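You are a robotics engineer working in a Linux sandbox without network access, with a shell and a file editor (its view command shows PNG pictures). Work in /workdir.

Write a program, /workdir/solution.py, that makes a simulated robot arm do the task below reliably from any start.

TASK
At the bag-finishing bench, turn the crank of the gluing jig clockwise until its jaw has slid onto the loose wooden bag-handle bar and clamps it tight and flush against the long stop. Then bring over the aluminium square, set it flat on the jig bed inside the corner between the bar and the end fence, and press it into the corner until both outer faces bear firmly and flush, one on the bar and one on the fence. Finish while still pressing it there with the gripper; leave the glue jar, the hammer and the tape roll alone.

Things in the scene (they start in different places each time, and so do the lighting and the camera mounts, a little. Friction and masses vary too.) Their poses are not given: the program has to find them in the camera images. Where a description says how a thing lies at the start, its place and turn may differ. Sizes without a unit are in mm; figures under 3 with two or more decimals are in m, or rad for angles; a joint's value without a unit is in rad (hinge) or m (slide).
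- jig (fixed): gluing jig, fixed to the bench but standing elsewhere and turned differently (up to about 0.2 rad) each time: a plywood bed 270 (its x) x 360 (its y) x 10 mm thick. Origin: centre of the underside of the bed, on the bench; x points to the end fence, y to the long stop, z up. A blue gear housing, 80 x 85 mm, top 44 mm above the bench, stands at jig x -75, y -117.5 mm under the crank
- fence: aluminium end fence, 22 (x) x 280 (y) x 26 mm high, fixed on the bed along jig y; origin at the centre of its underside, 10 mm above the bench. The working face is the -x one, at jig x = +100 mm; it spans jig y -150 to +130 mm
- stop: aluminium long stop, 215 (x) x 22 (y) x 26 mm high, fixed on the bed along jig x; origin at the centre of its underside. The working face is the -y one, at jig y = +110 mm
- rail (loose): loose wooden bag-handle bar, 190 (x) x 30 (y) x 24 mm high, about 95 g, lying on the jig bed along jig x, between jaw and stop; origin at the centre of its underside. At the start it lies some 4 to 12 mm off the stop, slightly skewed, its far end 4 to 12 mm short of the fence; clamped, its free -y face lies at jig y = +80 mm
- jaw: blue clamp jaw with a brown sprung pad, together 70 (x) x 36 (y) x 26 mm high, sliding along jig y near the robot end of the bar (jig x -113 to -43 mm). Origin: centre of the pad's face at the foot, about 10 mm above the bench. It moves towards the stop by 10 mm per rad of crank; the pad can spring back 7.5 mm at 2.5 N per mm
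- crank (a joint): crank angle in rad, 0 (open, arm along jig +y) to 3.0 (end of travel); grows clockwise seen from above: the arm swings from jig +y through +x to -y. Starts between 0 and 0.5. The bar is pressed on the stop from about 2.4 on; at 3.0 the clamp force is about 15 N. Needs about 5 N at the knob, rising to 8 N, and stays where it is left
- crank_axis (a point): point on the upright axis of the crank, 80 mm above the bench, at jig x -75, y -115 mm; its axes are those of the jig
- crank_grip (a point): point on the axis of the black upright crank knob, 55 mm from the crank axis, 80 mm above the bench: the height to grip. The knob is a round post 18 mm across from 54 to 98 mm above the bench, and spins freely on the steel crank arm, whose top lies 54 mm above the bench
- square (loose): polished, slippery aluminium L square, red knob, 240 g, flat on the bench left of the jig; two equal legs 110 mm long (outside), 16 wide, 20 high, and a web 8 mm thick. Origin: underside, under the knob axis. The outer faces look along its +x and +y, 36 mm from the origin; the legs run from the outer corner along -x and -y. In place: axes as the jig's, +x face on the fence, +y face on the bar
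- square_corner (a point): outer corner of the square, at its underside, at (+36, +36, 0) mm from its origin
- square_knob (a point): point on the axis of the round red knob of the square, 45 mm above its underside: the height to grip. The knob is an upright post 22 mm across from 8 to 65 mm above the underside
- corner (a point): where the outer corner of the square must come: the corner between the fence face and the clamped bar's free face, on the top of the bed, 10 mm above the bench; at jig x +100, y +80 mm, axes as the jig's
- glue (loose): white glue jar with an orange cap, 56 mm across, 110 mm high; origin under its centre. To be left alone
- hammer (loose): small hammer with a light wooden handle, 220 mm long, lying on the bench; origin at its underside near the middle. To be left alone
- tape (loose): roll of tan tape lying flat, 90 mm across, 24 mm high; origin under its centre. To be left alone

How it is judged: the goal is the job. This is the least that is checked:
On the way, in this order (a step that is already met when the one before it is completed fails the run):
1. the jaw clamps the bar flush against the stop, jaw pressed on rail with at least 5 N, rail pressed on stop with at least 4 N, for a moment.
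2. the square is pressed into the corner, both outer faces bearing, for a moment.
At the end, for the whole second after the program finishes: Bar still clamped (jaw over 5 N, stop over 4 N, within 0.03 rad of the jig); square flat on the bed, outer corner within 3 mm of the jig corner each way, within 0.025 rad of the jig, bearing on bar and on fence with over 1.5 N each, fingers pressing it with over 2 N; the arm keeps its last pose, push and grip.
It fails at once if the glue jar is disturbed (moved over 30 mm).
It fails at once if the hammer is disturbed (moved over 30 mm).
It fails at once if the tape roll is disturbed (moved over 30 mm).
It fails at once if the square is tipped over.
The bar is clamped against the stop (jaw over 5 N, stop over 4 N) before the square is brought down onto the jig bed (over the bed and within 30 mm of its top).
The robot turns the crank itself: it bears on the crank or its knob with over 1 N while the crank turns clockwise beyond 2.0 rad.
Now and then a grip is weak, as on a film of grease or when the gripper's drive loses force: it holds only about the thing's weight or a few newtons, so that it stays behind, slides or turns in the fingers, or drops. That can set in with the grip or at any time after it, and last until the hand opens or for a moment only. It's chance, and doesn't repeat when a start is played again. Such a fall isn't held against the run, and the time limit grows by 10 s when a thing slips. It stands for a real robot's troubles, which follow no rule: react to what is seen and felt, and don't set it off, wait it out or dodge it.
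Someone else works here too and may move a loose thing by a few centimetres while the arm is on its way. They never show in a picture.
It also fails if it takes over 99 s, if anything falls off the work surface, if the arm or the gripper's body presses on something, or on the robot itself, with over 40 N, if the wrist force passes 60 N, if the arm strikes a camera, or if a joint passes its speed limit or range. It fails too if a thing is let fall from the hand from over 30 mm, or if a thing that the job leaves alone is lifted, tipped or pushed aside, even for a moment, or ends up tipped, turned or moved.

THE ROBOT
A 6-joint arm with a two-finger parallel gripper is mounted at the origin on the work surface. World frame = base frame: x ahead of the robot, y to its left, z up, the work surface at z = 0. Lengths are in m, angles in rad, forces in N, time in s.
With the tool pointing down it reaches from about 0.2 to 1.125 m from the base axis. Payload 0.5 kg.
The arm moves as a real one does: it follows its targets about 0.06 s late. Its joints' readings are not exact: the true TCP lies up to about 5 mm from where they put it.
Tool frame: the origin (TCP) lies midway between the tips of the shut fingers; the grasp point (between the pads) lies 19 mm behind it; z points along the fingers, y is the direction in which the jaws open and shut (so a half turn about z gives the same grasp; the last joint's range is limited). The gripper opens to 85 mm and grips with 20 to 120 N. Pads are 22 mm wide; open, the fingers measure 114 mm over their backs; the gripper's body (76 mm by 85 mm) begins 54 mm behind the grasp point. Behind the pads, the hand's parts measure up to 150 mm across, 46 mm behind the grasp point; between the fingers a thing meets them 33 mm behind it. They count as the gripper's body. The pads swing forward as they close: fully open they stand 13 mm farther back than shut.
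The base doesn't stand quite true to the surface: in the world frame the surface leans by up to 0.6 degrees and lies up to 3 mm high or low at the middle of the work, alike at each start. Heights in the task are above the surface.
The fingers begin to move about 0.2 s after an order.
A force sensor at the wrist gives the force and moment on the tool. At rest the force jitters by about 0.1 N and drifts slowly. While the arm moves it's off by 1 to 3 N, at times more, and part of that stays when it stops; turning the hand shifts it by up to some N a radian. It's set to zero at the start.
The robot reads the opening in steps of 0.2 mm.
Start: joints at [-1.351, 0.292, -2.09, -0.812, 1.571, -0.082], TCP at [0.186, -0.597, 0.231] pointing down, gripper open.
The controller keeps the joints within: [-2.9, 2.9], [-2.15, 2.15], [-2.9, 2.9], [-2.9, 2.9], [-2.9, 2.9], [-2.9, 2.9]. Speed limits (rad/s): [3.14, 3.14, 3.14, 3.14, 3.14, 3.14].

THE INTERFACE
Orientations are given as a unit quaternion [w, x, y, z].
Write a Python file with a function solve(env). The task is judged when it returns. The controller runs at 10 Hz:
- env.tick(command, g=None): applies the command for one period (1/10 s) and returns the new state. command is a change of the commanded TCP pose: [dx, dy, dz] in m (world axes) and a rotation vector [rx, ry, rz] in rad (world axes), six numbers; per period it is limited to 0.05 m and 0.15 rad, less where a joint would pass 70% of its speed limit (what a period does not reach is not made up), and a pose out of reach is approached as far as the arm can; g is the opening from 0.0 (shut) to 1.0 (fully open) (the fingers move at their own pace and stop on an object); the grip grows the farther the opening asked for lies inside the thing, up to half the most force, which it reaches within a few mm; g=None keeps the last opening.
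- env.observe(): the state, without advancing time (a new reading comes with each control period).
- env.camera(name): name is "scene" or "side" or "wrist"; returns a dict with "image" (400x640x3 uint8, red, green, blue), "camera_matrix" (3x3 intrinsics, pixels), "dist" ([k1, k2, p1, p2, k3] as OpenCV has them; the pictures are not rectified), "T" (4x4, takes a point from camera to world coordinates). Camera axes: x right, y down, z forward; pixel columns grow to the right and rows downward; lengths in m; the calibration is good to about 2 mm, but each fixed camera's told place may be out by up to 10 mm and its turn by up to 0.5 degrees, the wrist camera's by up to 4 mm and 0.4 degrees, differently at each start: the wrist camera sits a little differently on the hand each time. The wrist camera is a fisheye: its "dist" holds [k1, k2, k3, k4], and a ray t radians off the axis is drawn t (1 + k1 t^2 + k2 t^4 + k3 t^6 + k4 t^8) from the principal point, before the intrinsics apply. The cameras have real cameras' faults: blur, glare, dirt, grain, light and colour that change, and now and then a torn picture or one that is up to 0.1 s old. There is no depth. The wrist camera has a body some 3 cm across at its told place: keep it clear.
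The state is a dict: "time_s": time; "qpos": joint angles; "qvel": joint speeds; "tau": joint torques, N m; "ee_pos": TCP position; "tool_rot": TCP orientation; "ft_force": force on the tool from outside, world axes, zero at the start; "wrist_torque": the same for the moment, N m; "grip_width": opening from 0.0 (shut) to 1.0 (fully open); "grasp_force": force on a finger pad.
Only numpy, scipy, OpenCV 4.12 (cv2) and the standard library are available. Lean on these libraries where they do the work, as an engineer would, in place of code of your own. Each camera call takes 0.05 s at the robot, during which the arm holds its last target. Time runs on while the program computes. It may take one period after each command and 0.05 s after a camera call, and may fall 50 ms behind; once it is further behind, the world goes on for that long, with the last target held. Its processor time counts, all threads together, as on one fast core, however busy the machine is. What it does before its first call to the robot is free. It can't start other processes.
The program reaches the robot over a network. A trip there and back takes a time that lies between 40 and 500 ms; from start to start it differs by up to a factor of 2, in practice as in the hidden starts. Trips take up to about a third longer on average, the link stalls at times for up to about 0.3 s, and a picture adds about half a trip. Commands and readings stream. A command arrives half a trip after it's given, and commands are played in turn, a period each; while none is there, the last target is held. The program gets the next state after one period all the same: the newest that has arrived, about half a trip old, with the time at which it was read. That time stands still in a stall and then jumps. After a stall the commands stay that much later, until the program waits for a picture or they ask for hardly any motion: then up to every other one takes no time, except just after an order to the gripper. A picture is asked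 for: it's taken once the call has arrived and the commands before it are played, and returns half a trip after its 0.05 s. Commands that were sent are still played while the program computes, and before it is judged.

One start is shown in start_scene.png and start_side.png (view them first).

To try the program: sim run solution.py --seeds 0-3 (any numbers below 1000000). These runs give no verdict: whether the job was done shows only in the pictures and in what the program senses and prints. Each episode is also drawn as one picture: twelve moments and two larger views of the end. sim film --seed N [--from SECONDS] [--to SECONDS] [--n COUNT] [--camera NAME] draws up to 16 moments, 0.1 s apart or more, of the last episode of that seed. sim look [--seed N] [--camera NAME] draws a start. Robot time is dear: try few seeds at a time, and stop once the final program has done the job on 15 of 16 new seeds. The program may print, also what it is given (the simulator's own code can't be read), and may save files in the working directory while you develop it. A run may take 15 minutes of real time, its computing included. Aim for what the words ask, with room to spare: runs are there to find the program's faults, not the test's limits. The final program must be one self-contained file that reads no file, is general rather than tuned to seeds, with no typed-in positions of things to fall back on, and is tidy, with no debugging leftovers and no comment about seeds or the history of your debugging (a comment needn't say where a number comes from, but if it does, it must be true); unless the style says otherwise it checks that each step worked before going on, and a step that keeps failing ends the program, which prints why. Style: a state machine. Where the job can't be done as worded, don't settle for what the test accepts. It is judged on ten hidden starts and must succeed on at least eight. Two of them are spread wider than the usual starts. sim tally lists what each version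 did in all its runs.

```bash
cd /workdir; ls -la; sim --help; nproc; python3 -V
```

View /workdir/start_scene.png

View /workdir/start_side.png

```text
total 588
drwxr-xr-x  3 agent agent   4096 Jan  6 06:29 .
drwxr-xr-x 23 root  root    4096 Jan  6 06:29 ..
drwxr-xr-x  2 agent agent   4096 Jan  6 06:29 pics
-rw-r--r--  1 agent agent 261323 Jan  1  1970 start_scene.png
-rw-r--r--  1 agent agent 324603 Jan  1  1970 start_side.png
usage: sim [-h] {run,look,film,tally} ...

positional arguments:
  {run,look,film,tally}

options:
  -h, --help            show this help message and exit
4
Python 3.13.15
```

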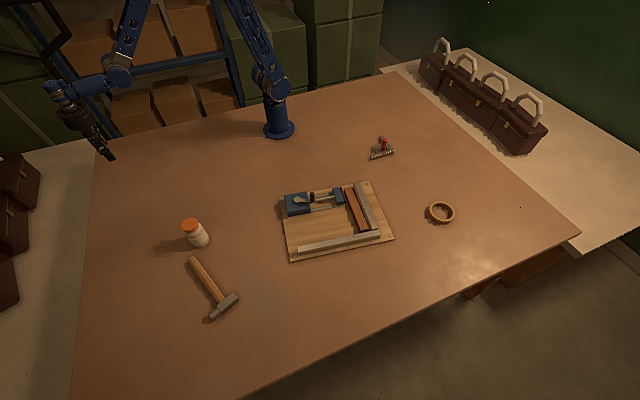

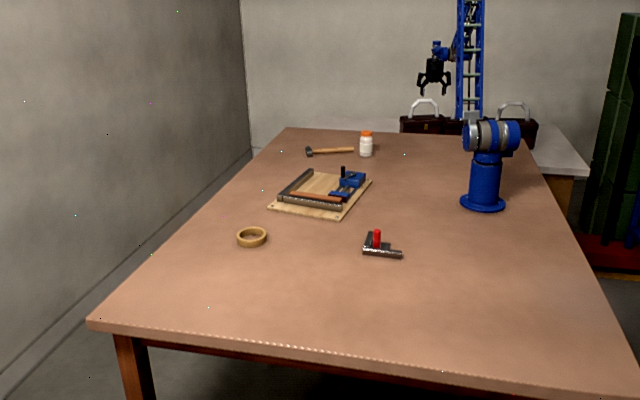

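```bash
cd /workdir; for c in run look film tally; do sim $c --help; done; ls pics; python3 -c "import cv2,scipy,numpy;print(cv2.__version__,scipy.__version__,numpy.__version__)"; python3 -c "import matplotlib"; sim look --seed 1 --camera wrist; sim look --seed 2
```

```text
usage: sim run [-h] [--seeds SEEDS] [--film] program

positional arguments:
  program

options:
  -h, --help     show this help message and exit
  --seeds SEEDS
  --film
usage: sim look [-h] [--seed SEED] [--camera CAMERA]

options:
  -h, --help       show this help message and exit
  --seed SEED
  --camera CAMERA
usage: sim film [-h] [--seed SEED] [--from START] [--to STOP] [--n N]
                [--camera CAMERA]

options:
  -h, --help       show this help message and exit
  --seed SEED
  --from START
  --to STOP
  --n N
  --camera CAMERA
usage: sim tally [-h] [program]

positional arguments:
  program

options:
  -h, --help  show this help message and exit
4.12.0 1.16.1 2.3.5
picture: /workdir/pics/look_1.png
picture: /workdir/pics/look_2.png
Traceback (most recent call last):
  File "<string>", line 1, in <module>
    import matplotlib
ModuleNotFoundError: No module named 'matplotlib'
```

View /workdir/pics/look_1.png

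View /workdir/pics/look_2.png

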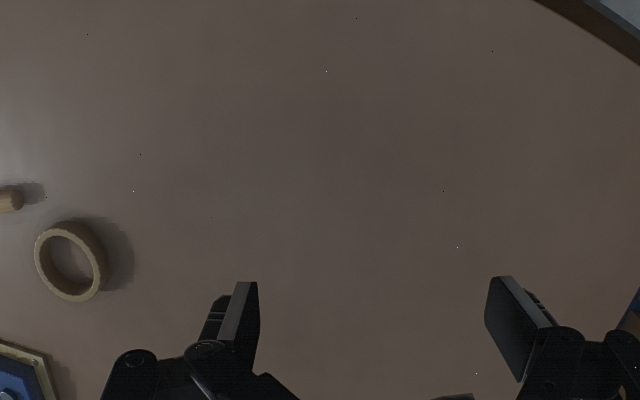

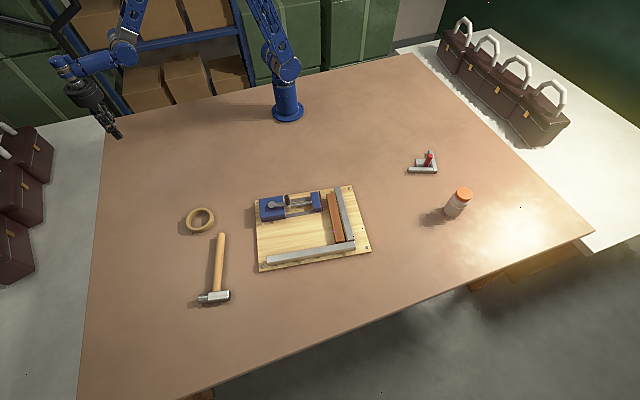

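```bash
cd /workdir; mkdir -p data; cat > p0.py <<'E'
import numpy as np, pickle, cv2, time
from scipy.spatial.transform import Rotation as Rot
np.set_printoptions(precision=4,suppress=True)
def solve(env):
    s=env.observe(); print(s)
    out={}
    for n in ("scene","side","wrist"):
        c=env.camera(n); out[n]=c
        print(n,{k:v for k,v in c.items() if k!='image'}, env.observe()['time_s'])
    q=s['tool_rot']; R=Rot.from_quat([*q[1:],q[0]]).as_matrix()
    T=np.eye(4);T[:3,:3]=R;T[:3,3]=s['ee_pos']
    print(R); print(np.linalg.inv(T)@out['wrist']['T'])
    pickle.dump(out,open('data/p0_%d.pkl'%(time.time_ns()%100000),'wb'))
    for i in range(25):
        s=env.tick([0,0,0.01 if i<5 else 0,0,0,0]); print(i,s['time_s'],s['ee_pos'],s['ft_force'])
E
sim run p0.py --seeds 0; ls data pics
```

```text
seed 0: ran (4.59 s)
  peaks (forces smoothed over 0.04 s; joint_speed as a share of its limit): {'wrist_N': 0.95, 'joint_speed': 0.08}
  printed:
    {'time_s': 0.0, 'qpos': array([-1.3508,  0.2927, -2.0916, -0.8111,  1.5708, -0.0819]), 'qvel': array([ 0.0009, -0.    , -0.0025,  0.0002, -0.0013,  0.0001]), 'tau': array([ -0.0707, -22.9086,  13.108 ,  -1.7799,  -0.0119,   0.0126]), 'ee_pos': array([ 0.1856, -0.596 ,  0.2302]), 'tool_rot': array([-0.0008,  0.8054, -0.5928, -0.0009]), 'ft_force': array([0., 0., 0.]), 'wrist_torque': array([-0.0001, -0.0009,  0.0005]), 'grasp_force': 0.0, 'grip_width': 0.9988992974238876}
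    scene {'camera_matrix': array([[276.8148,   0.    , 319.5   ],
           [  0.    , 276.8148, 199.5   ],
           [  0.    ,   0.    ,   1.    ]]), 'dist': array([ 0.001 , -0.0002,  0.    ,  0.    ,  0.    ]), 'T': array([[ 0.3549,  0.782 , -0.5124,  1.0179],
           [ 0.9349, -0.2947,  0.1979, -0.2078],
           [ 0.0037, -0.5493, -0.8356,  0.8572],
           [ 0.    ,  0.    ,  0.    ,  1.    ]])} 0.1667
    side {'camera_matrix': array([[477. ,   0. , 327. ],
           [  0. , 477. , 173.9],
           [  0. ,   0. ,   1. ]]), 'dist': array([ 0.16, -0.22,  0.  ,  0.  ,  0.  ]), 'T': array([[-0.9743, -0.0928,  0.2052,  0.1912],
           [-0.2247,  0.3438, -0.9118,  1.5737],
           [ 0.014 , -0.9344, -0.3558,  0.6916],
           [ 0.    ,  0.    ,  0.    ,  1.    ]])} 0.3917
    wrist {'camera_matrix': array([[419.3,   0. , 319.5],
           [  0. , 419. , 199.5],
           [  0. ,   0. ,   1. ]]), 'dist': array([-0.012,  0.   ,  0.   ,  0.   ]), 'T': array([[-0.9546, -0.2836, -0.0916,  0.2313],
           [-0.298 ,  0.9072,  0.2968, -0.6661],
           [-0.0011,  0.3106, -0.9505,  0.3738],
           [ 0.    ,  0.    ,  0.    ,  1.    ]])} 0.6417
    [[ 0.2973 -0.9548 -0.0005]
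     [-0.9548 -0.2973  0.0024]
     [-0.0024 -0.0002 -1.    ]]
    [[ 0.0008 -0.9513 -0.3083  0.0802]
     [ 1.      0.001  -0.0006 -0.0228]
     [ 0.0009 -0.3083  0.9513 -0.1438]
     [ 0.      0.      0.      1.    ]]
    0 0.7167 [ 0.1858 -0.5967  0.2308] [-0.1369 -0.0288 -0.0261]
    1 0.8417 [ 0.1857 -0.5963  0.2325] [-0.0422 -0.1717 -0.9792]
    2 0.95 [ 0.1858 -0.5967  0.2438] [-0.2754 -0.4162 -0.4174]
    3 1.025 [ 0.1859 -0.5972  0.2527] [0.7252 0.3783 0.004 ]
    4 1.15 [ 0.1859 -0.5971  0.266 ] [ 0.1982  0.0484 -0.1857]
    5 1.225 [ 0.1859 -0.5971  0.2732] [ 0.1283  0.018  -0.1678]
    6 1.3333 [ 0.1859 -0.5973  0.2825] [-0.5141  0.1259  0.9293]
    7 1.425 [ 0.1859 -0.5974  0.2835] [-0.1406  0.4015 -0.9407]
    8 1.525 [ 0.186  -0.5975  0.2836] [-0.1591  0.1085 -0.0211]
    9 1.6417 [ 0.1859 -0.5974  0.2835] [ 0.0278  0.1135 -0.1139]
    10 1.7167 [ 0.1859 -0.5974  0.2835] [ 0.0612  0.3007 -0.2255]
    11 1.825 [ 0.186  -0.5974  0.2835] [ 0.0284  0.2021 -0.1892]
    12 1.9167 [ 0.1859 -0.5974  0.2835] [ 0.0656  0.126  -0.1808]
    13 2.025 [ 0.186  -0.5974  0.2835] [ 0.0128  0.2434 -0.334 ]
    14 2.1417 [ 0.186  -0.5974  0.2835] [ 0.0753  0.256  -0.283 ]
    15 2.2417 [ 0.186  -0.5974  0.2835] [-0.0207  0.2017 -0.2616]
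    16 2.3333 [ 0.1859 -0.5974  0.2835] [ 0.0588  0.3756 -0.3392]
    17 2.4333 [ 0.186  -0.5974  0.2835] [-0.0398  0.2152 -0.3371]
    18 2.525 [ 0.186  -0.5974  0.2835] [ 0.0115  0.0387 -0.2079]
    19 2.65 [ 0.1858 -0.5968  0.2829] [ 0.171   0.1955 -0.341 ]
    20 2.75 [ 0.1858 -0.5968  0.2822] [ 0.0256  0.1177 -0.3145]
    21 2.8417 [ 0.1858 -0.5968  0.2817] [ 0.0389 -0.0012 -0.2088]
    22 2.925 [ 0.1858 -0.5968  0.2814] [ 0.1376  0.0524 -0.2682]
    23 3.05 [ 0.1858 -0.5968  0.2813] [ 0.0758  0.0759 -0.1761]
    24 3.1417 [ 0.1858 -0.5968  0.2813] [ 0.1114  0.1    -0.1891]
seed 0 drawn, picture: /workdir/pics/film_1_0.png
1 run
data:
p0_35775.pkl

pics:
film_1_0.png
look_1.png
look_2.png
```

```bash
cd /workdir; cat > v0.py <<'E'
import pickle,glob,cv2,numpy as np
o=pickle.load(open(glob.glob('data/p0*')[0],'rb'))
ims=[]
for n in ('scene','side'):
    c=o[n]; X,Y=np.meshgrid(np.arange(0.1,1.0,0.0015),np.arange(-0.7,0.7,0.0015),indexing='ij')
    P=np.stack([X,Y,0*X+0.01],-1).reshape(-1,3); Pc=(P-c['T'][:3,3])@c['T'][:3,:3]
    uv=cv2.projectPoints(Pc,np.zeros(3),np.zeros(3),c['camera_matrix'],c['dist'])[0].reshape(*X.shape,2).astype('f4')
    ims.append(cv2.remap(c['image'],uv,None,cv2.INTER_CUBIC))
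cv2.imwrite('o.png',np.vstack(ims)[...,::-1])
E
python3 v0.py
```

View /workdir/o.png

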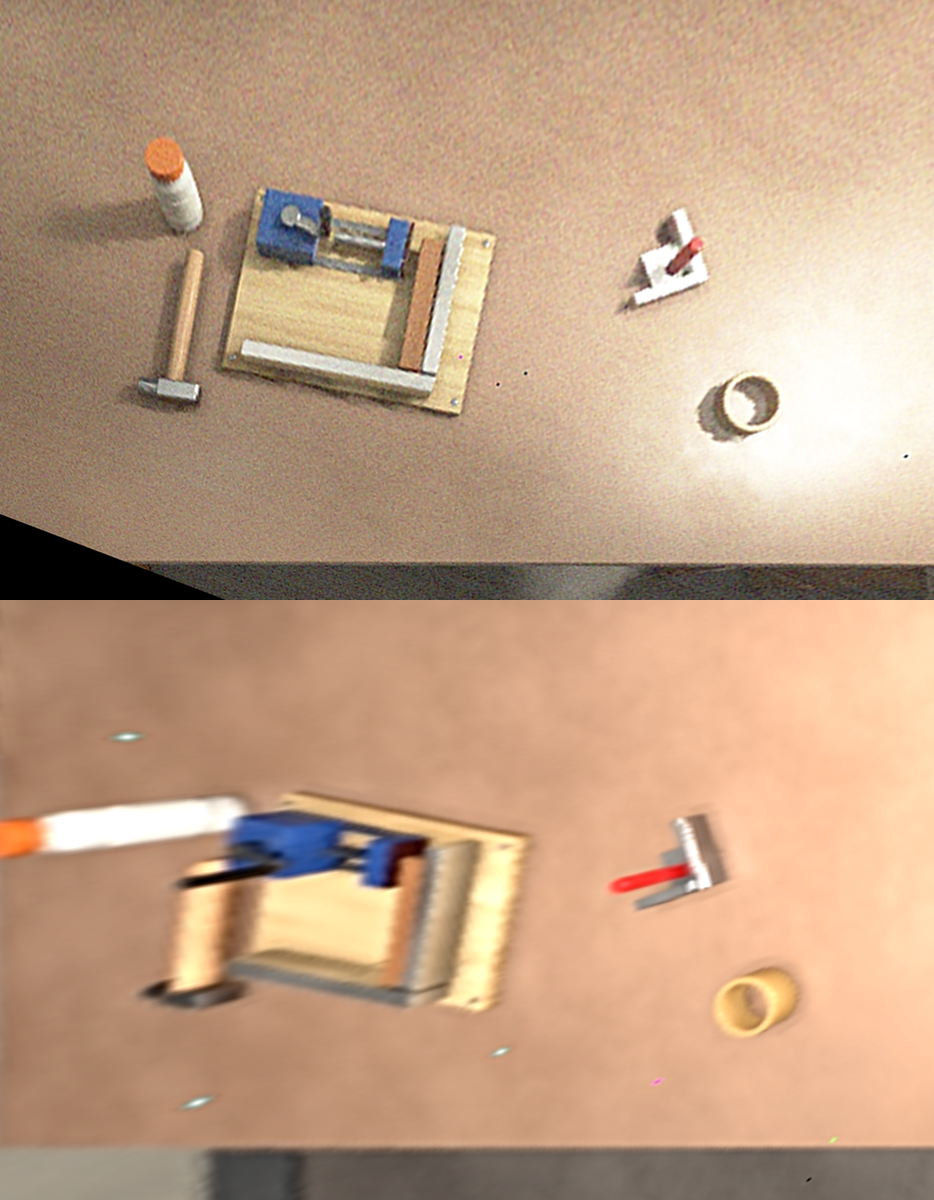

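```bash
cd /workdir; cat > p1.py <<'E'
import numpy as np, pickle, cv2, time
from scipy.spatial.transform import Rotation as Rot
np.set_printoptions(precision=4,suppress=True)
def R_of(s):
    q=s['tool_rot']; return Rot.from_quat([*q[1:],q[0]])
def down(yaw): return Rot.from_euler('z',yaw)*Rot.from_euler('x',np.pi)
def top(c,z):
    X,Y=np.meshgrid(np.arange(0.25,0.9,0.002),np.arange(-0.6,0.7,0.002),indexing='ij')
    P=np.stack([X,Y,0*X+z],-1).reshape(-1,3); Pc=(P-c['T'][:3,3])@c['T'][:3,:3]
    uv=cv2.projectPoints(Pc,np.zeros(3),np.zeros(3),c['camera_matrix'],c['dist'])[0].reshape(*X.shape,2).astype('f4')
    return cv2.remap(c['image'],uv,None,cv2.INTER_LINEAR).astype('f4'),X,Y
def solve(env):
    log=[];S=[]
    s=env.observe(); st=dict(p=s['ee_pos'].copy(),R=R_of(s))
    def shot(n,tag):
        c=env.camera(n); c['s']=env.observe(); c['tag']=tag; c['name']=n;c['cmd']=st['p'].copy(); log.append(c); return c
    def move(p,yaw,v=0.3,hold=5):
        p0,R0=st['p'],st['R']; d=np.array(p)-p0; r=(down(yaw)*R0.inv()).as_rotvec()
        n=int(max(3,np.linalg.norm(d)/v*15,np.linalg.norm(r)/0.12*1.5))+1
        u=(1-np.cos(np.linspace(0,np.pi,n+1)))/2
        for du in list(np.diff(u))+[0]*hold:
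            s=env.tick(np.r_[d*du,r*du]); st['p']=st['p']+d*du; S.append((s,st['p']))
        st['R']=down(yaw)
    c=shot('scene','a'); shot('side','a')
    I,X,Y=top(c,0.044); b=cv2.GaussianBlur((I[...,2]-I[...,0])/(I.sum(-1)+30),(0,0),12); k=np.unravel_index(b.argmax(),b.shape); H=np.array([X[k],Y[k]])
    r=cv2.GaussianBlur((I[...,0]-2*I[...,1]+I[...,2]*.5)/(I.sum(-1)+30),(0,0),3); k=np.unravel_index(r.argmax(),b.shape); Q=np.array([X[k],Y[k]])
    print(H,Q)
    J=H+[0.075,0.1175]
    for i,yaw in enumerate((-0.9,0,0.9)):
        move([*J,0.25],yaw); shot('wrist','jig%d'%i)
    move([H[0]+0.02,H[1]+0.03,0.16],0); shot('wrist','crank0')
    move([H[0]+0.02,H[1]+0.05,0.12],0); shot('wrist','crank1')
    move([J[0]+0.05,J[1]+0.03,0.14],-0.785); shot('wrist','corner')
    move([*Q,0.2],0); shot('wrist','sq0')
    move([*Q,0.11],-0.785); shot('wrist','sq1')
    shot('scene','b'); shot('side','b')
    for c in log: print(c['tag'],c['s']['time_s'],c['s']['ee_pos']-c['cmd'],c['s']['ft_force'],c['s']['wrist_torque'])
    pickle.dump((log,S),open('data/p1_%d.pkl'%(time.time_ns()//10**9%100000),'wb'))
E
sim run p1.py --seeds 0-2; ls data; cat > mont.py <<'E'
import pickle,sys,cv2,numpy as np
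log=pickle.load(open(sys.argv[1],'rb'))[0]
ims=[c['image'] for c in log if c['name']=='wrist']
while len(ims)%3: ims.append(ims[0]*0)
cv2.imwrite('o.png',np.vstack([np.hstack(ims[i:i+3]) for i in range(0,len(ims),3)])[...,::-1])
E
python3 mont.py $(ls data/p1*|head -1)
```

View /workdir/o.png

```text
seed 0: ran (19.62 s, 0.17 s of it while the program computed)
  peaks (forces smoothed over 0.04 s; joint_speed as a share of its limit): {'wrist_N': 1.16, 'joint_speed': 0.5}
  printed:
    [ 0.46  -0.272] [0.494 0.314]
    a 0.1667 [ 0.0001 -0.0004  0.0004] [-0.0362  0.0702  0.1281] [-0.0102  0.0107 -0.0015]
    a 0.3917 [ 0.0002 -0.0006  0.0006] [-0.1227 -0.0541 -0.0524] [ 0.0097  0.0109 -0.0114]
    jig0 4.2333 [ 0.0002 -0.0006  0.001 ] [-0.7926  0.0668 -0.2251] [ 0.0167  0.0344 -0.0138]
    jig1 6.1833 [ 0.0004 -0.0002  0.0011] [-2.2319 -0.9538 -0.122 ] [-0.0317  0.0819  0.0303]
    jig2 8.15 [-0.0001 -0.0008  0.0008] [-2.3047 -2.4357 -0.2834] [-0.0866  0.0832  0.0408]
    crank0 10.1 [ 0.0002 -0.0011  0.0015] [-2.18   -1.1429  0.1727] [-0.0333  0.0708  0.0124]
    crank1 11.2583 [-0.0006 -0.0004 -0.0005] [-2.3772 -1.0588 -0.0738] [-0.0337  0.0659  0.0124]
    corner 12.9833 [ 0.0002 -0.0001  0.0011] [-0.9573  0.0391  0.1   ] [ 0.0116  0.04   -0.0079]
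    sq0 16.0417 [-0.     -0.0005  0.001 ] [-2.0628 -0.968  -0.094 ] [-0.0126  0.0788  0.0047]
    sq1 17.7917 [ 0.0001 -0.0006  0.0006] [-1.256  -0.1337 -0.2438] [0.0028 0.0448 0.0053]
    b 18.025 [ 0.     -0.0007  0.0006] [-1.0781 -0.033  -0.1322] [ 0.0077  0.0425 -0.0094]
    b 18.2667 [ 0.     -0.0007  0.0006] [-1.1185  0.0164 -0.2623] [-0.0069  0.0505  0.0118]
seed 1: ran (19.92 s, 0.18 s of it while the program computed)
  peaks (forces smoothed over 0.04 s; joint_speed as a share of its limit): {'wrist_N': 1.0, 'joint_speed': 0.47}
  printed:
    [ 0.554 -0.156] [0.454 0.44 ]
    a 0.125 [ 0.0001 -0.0003  0.0002] [-0.2074  0.248   0.1204] [ 0.0088  0.0035 -0.0037]
    a 0.3417 [ 0.0001 -0.0007  0.0006] [0.0089 0.0653 0.0132] [-0.0022 -0.0002  0.0073]
    jig0 4.8167 [ 0.0001 -0.0007  0.0009] [ 0.2582  0.5674 -0.1362] [0.0217 0.004  0.0127]
    jig1 6.6917 [ 0.0002 -0.0003  0.0009] [0.3099 1.7102 0.06  ] [ 0.0236 -0.0019  0.0258]
    jig2 8.6083 [ 0.0002 -0.0004  0.0009] [-0.3977  2.5239  0.0929] [0.0071 0.0015 0.0347]
    crank0 10.5083 [ 0.0002 -0.0012  0.0013] [0.7974 1.6164 0.1282] [ 0.0205 -0.011   0.0351]
    crank1 11.6083 [-0.0006 -0.0006 -0.0005] [ 0.5275  1.5047 -0.0222] [0.0182 0.0044 0.0144]
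    corner 13.2833 [ 0.0001 -0.0001  0.0011] [0.5014 0.6695 0.1162] [ 0.008  -0.011  -0.0019]
    sq0 16.5583 [-0.0002 -0.0008  0.0009] [ 0.4201  1.5067 -0.0075] [ 0.0154 -0.0079  0.0272]
    sq1 18.2417 [ 0.0001 -0.0006  0.0006] [0.5021 0.6309 0.1815] [0.0171 0.0022 0.0021]
    b 18.4083 [-0.     -0.0007  0.0005] [0.5159 0.4994 0.1435] [0.018  0.0004 0.0206]
    b 18.575 [ 0.     -0.0008  0.0005] [0.4774 0.5928 0.0712] [0.0178 0.004  0.02  ]
seed 2: ran (20.98 s, 0.18 s of it while the program computed)
  peaks (forces smoothed over 0.04 s; joint_speed as a share of its limit): {'wrist_N': 1.34, 'joint_speed': 0.48}; upsets: ['square was moved 19 mm at 17.7 s']
  printed:
    [ 0.512 -0.198] [0.502 0.428]
    a 0.25 [ 0.0001 -0.0006  0.0006] [ 0.0659 -0.2304  0.0375] [ 0.0099 -0.0118  0.0033]
    a 0.5083 [ 0.0001 -0.0007  0.0006] [-0.0051 -0.132   0.0161] [ 0.0013 -0.0079  0.002 ]
    jig0 4.7333 [ 0.0001 -0.0006  0.0009] [0.0643 0.136  0.2828] [0.0024 0.0069 0.0011]
    jig1 6.8 [ 0.0002 -0.0002  0.0009] [ 0.084   0.3158 -0.1305] [ 0.0016 -0.005  -0.0072]
    jig2 8.7833 [ 0.0001 -0.0008  0.0009] [-0.5854  0.4936 -0.1169] [0.0104 0.0161 0.008 ]
    crank0 10.8417 [ 0.0002 -0.0011  0.0012] [-0.0223  0.3713 -0.0147] [0.0058 0.0017 0.0073]
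    crank1 12.0167 [-0.0005 -0.0006 -0.0002] [0.0789 0.3663 0.0084] [ 0.0083 -0.0174  0.0023]
    corner 13.7917 [ 0.0001 -0.0002  0.0011] [ 0.1054  0.0262 -0.1097] [ 0.0138 -0.0076  0.0098]
    sq0 17.1917 [-0.     -0.0007  0.0009] [-0.1651  0.4054 -0.0399] [-0.0008 -0.0136 -0.0151]
    sq1 18.9667 [ 0.0002 -0.0006  0.0008] [ 0.1486  0.4324 -0.0132] [ 0.      0.0038 -0.005 ]
    b 19.3167 [ 0.0001 -0.0008  0.0008] [0.1359 0.364  0.1053] [ 0.0117  0.0003 -0.0009]
    b 19.6167 [ 0.0001 -0.0008  0.0008] [ 0.0089  0.3155 -0.0019] [ 0.0011  0.0017 -0.0074]
seed 0 drawn, picture: /workdir/pics/film_4_0.png
seed 1 drawn, picture: /workdir/pics/film_4_1.png
seed 2 drawn, picture: /workdir/pics/film_4_2.png
3 run
p0_35775.pkl
p1_17101.pkl
p1_17102.pkl
p1_17103.pkl
```

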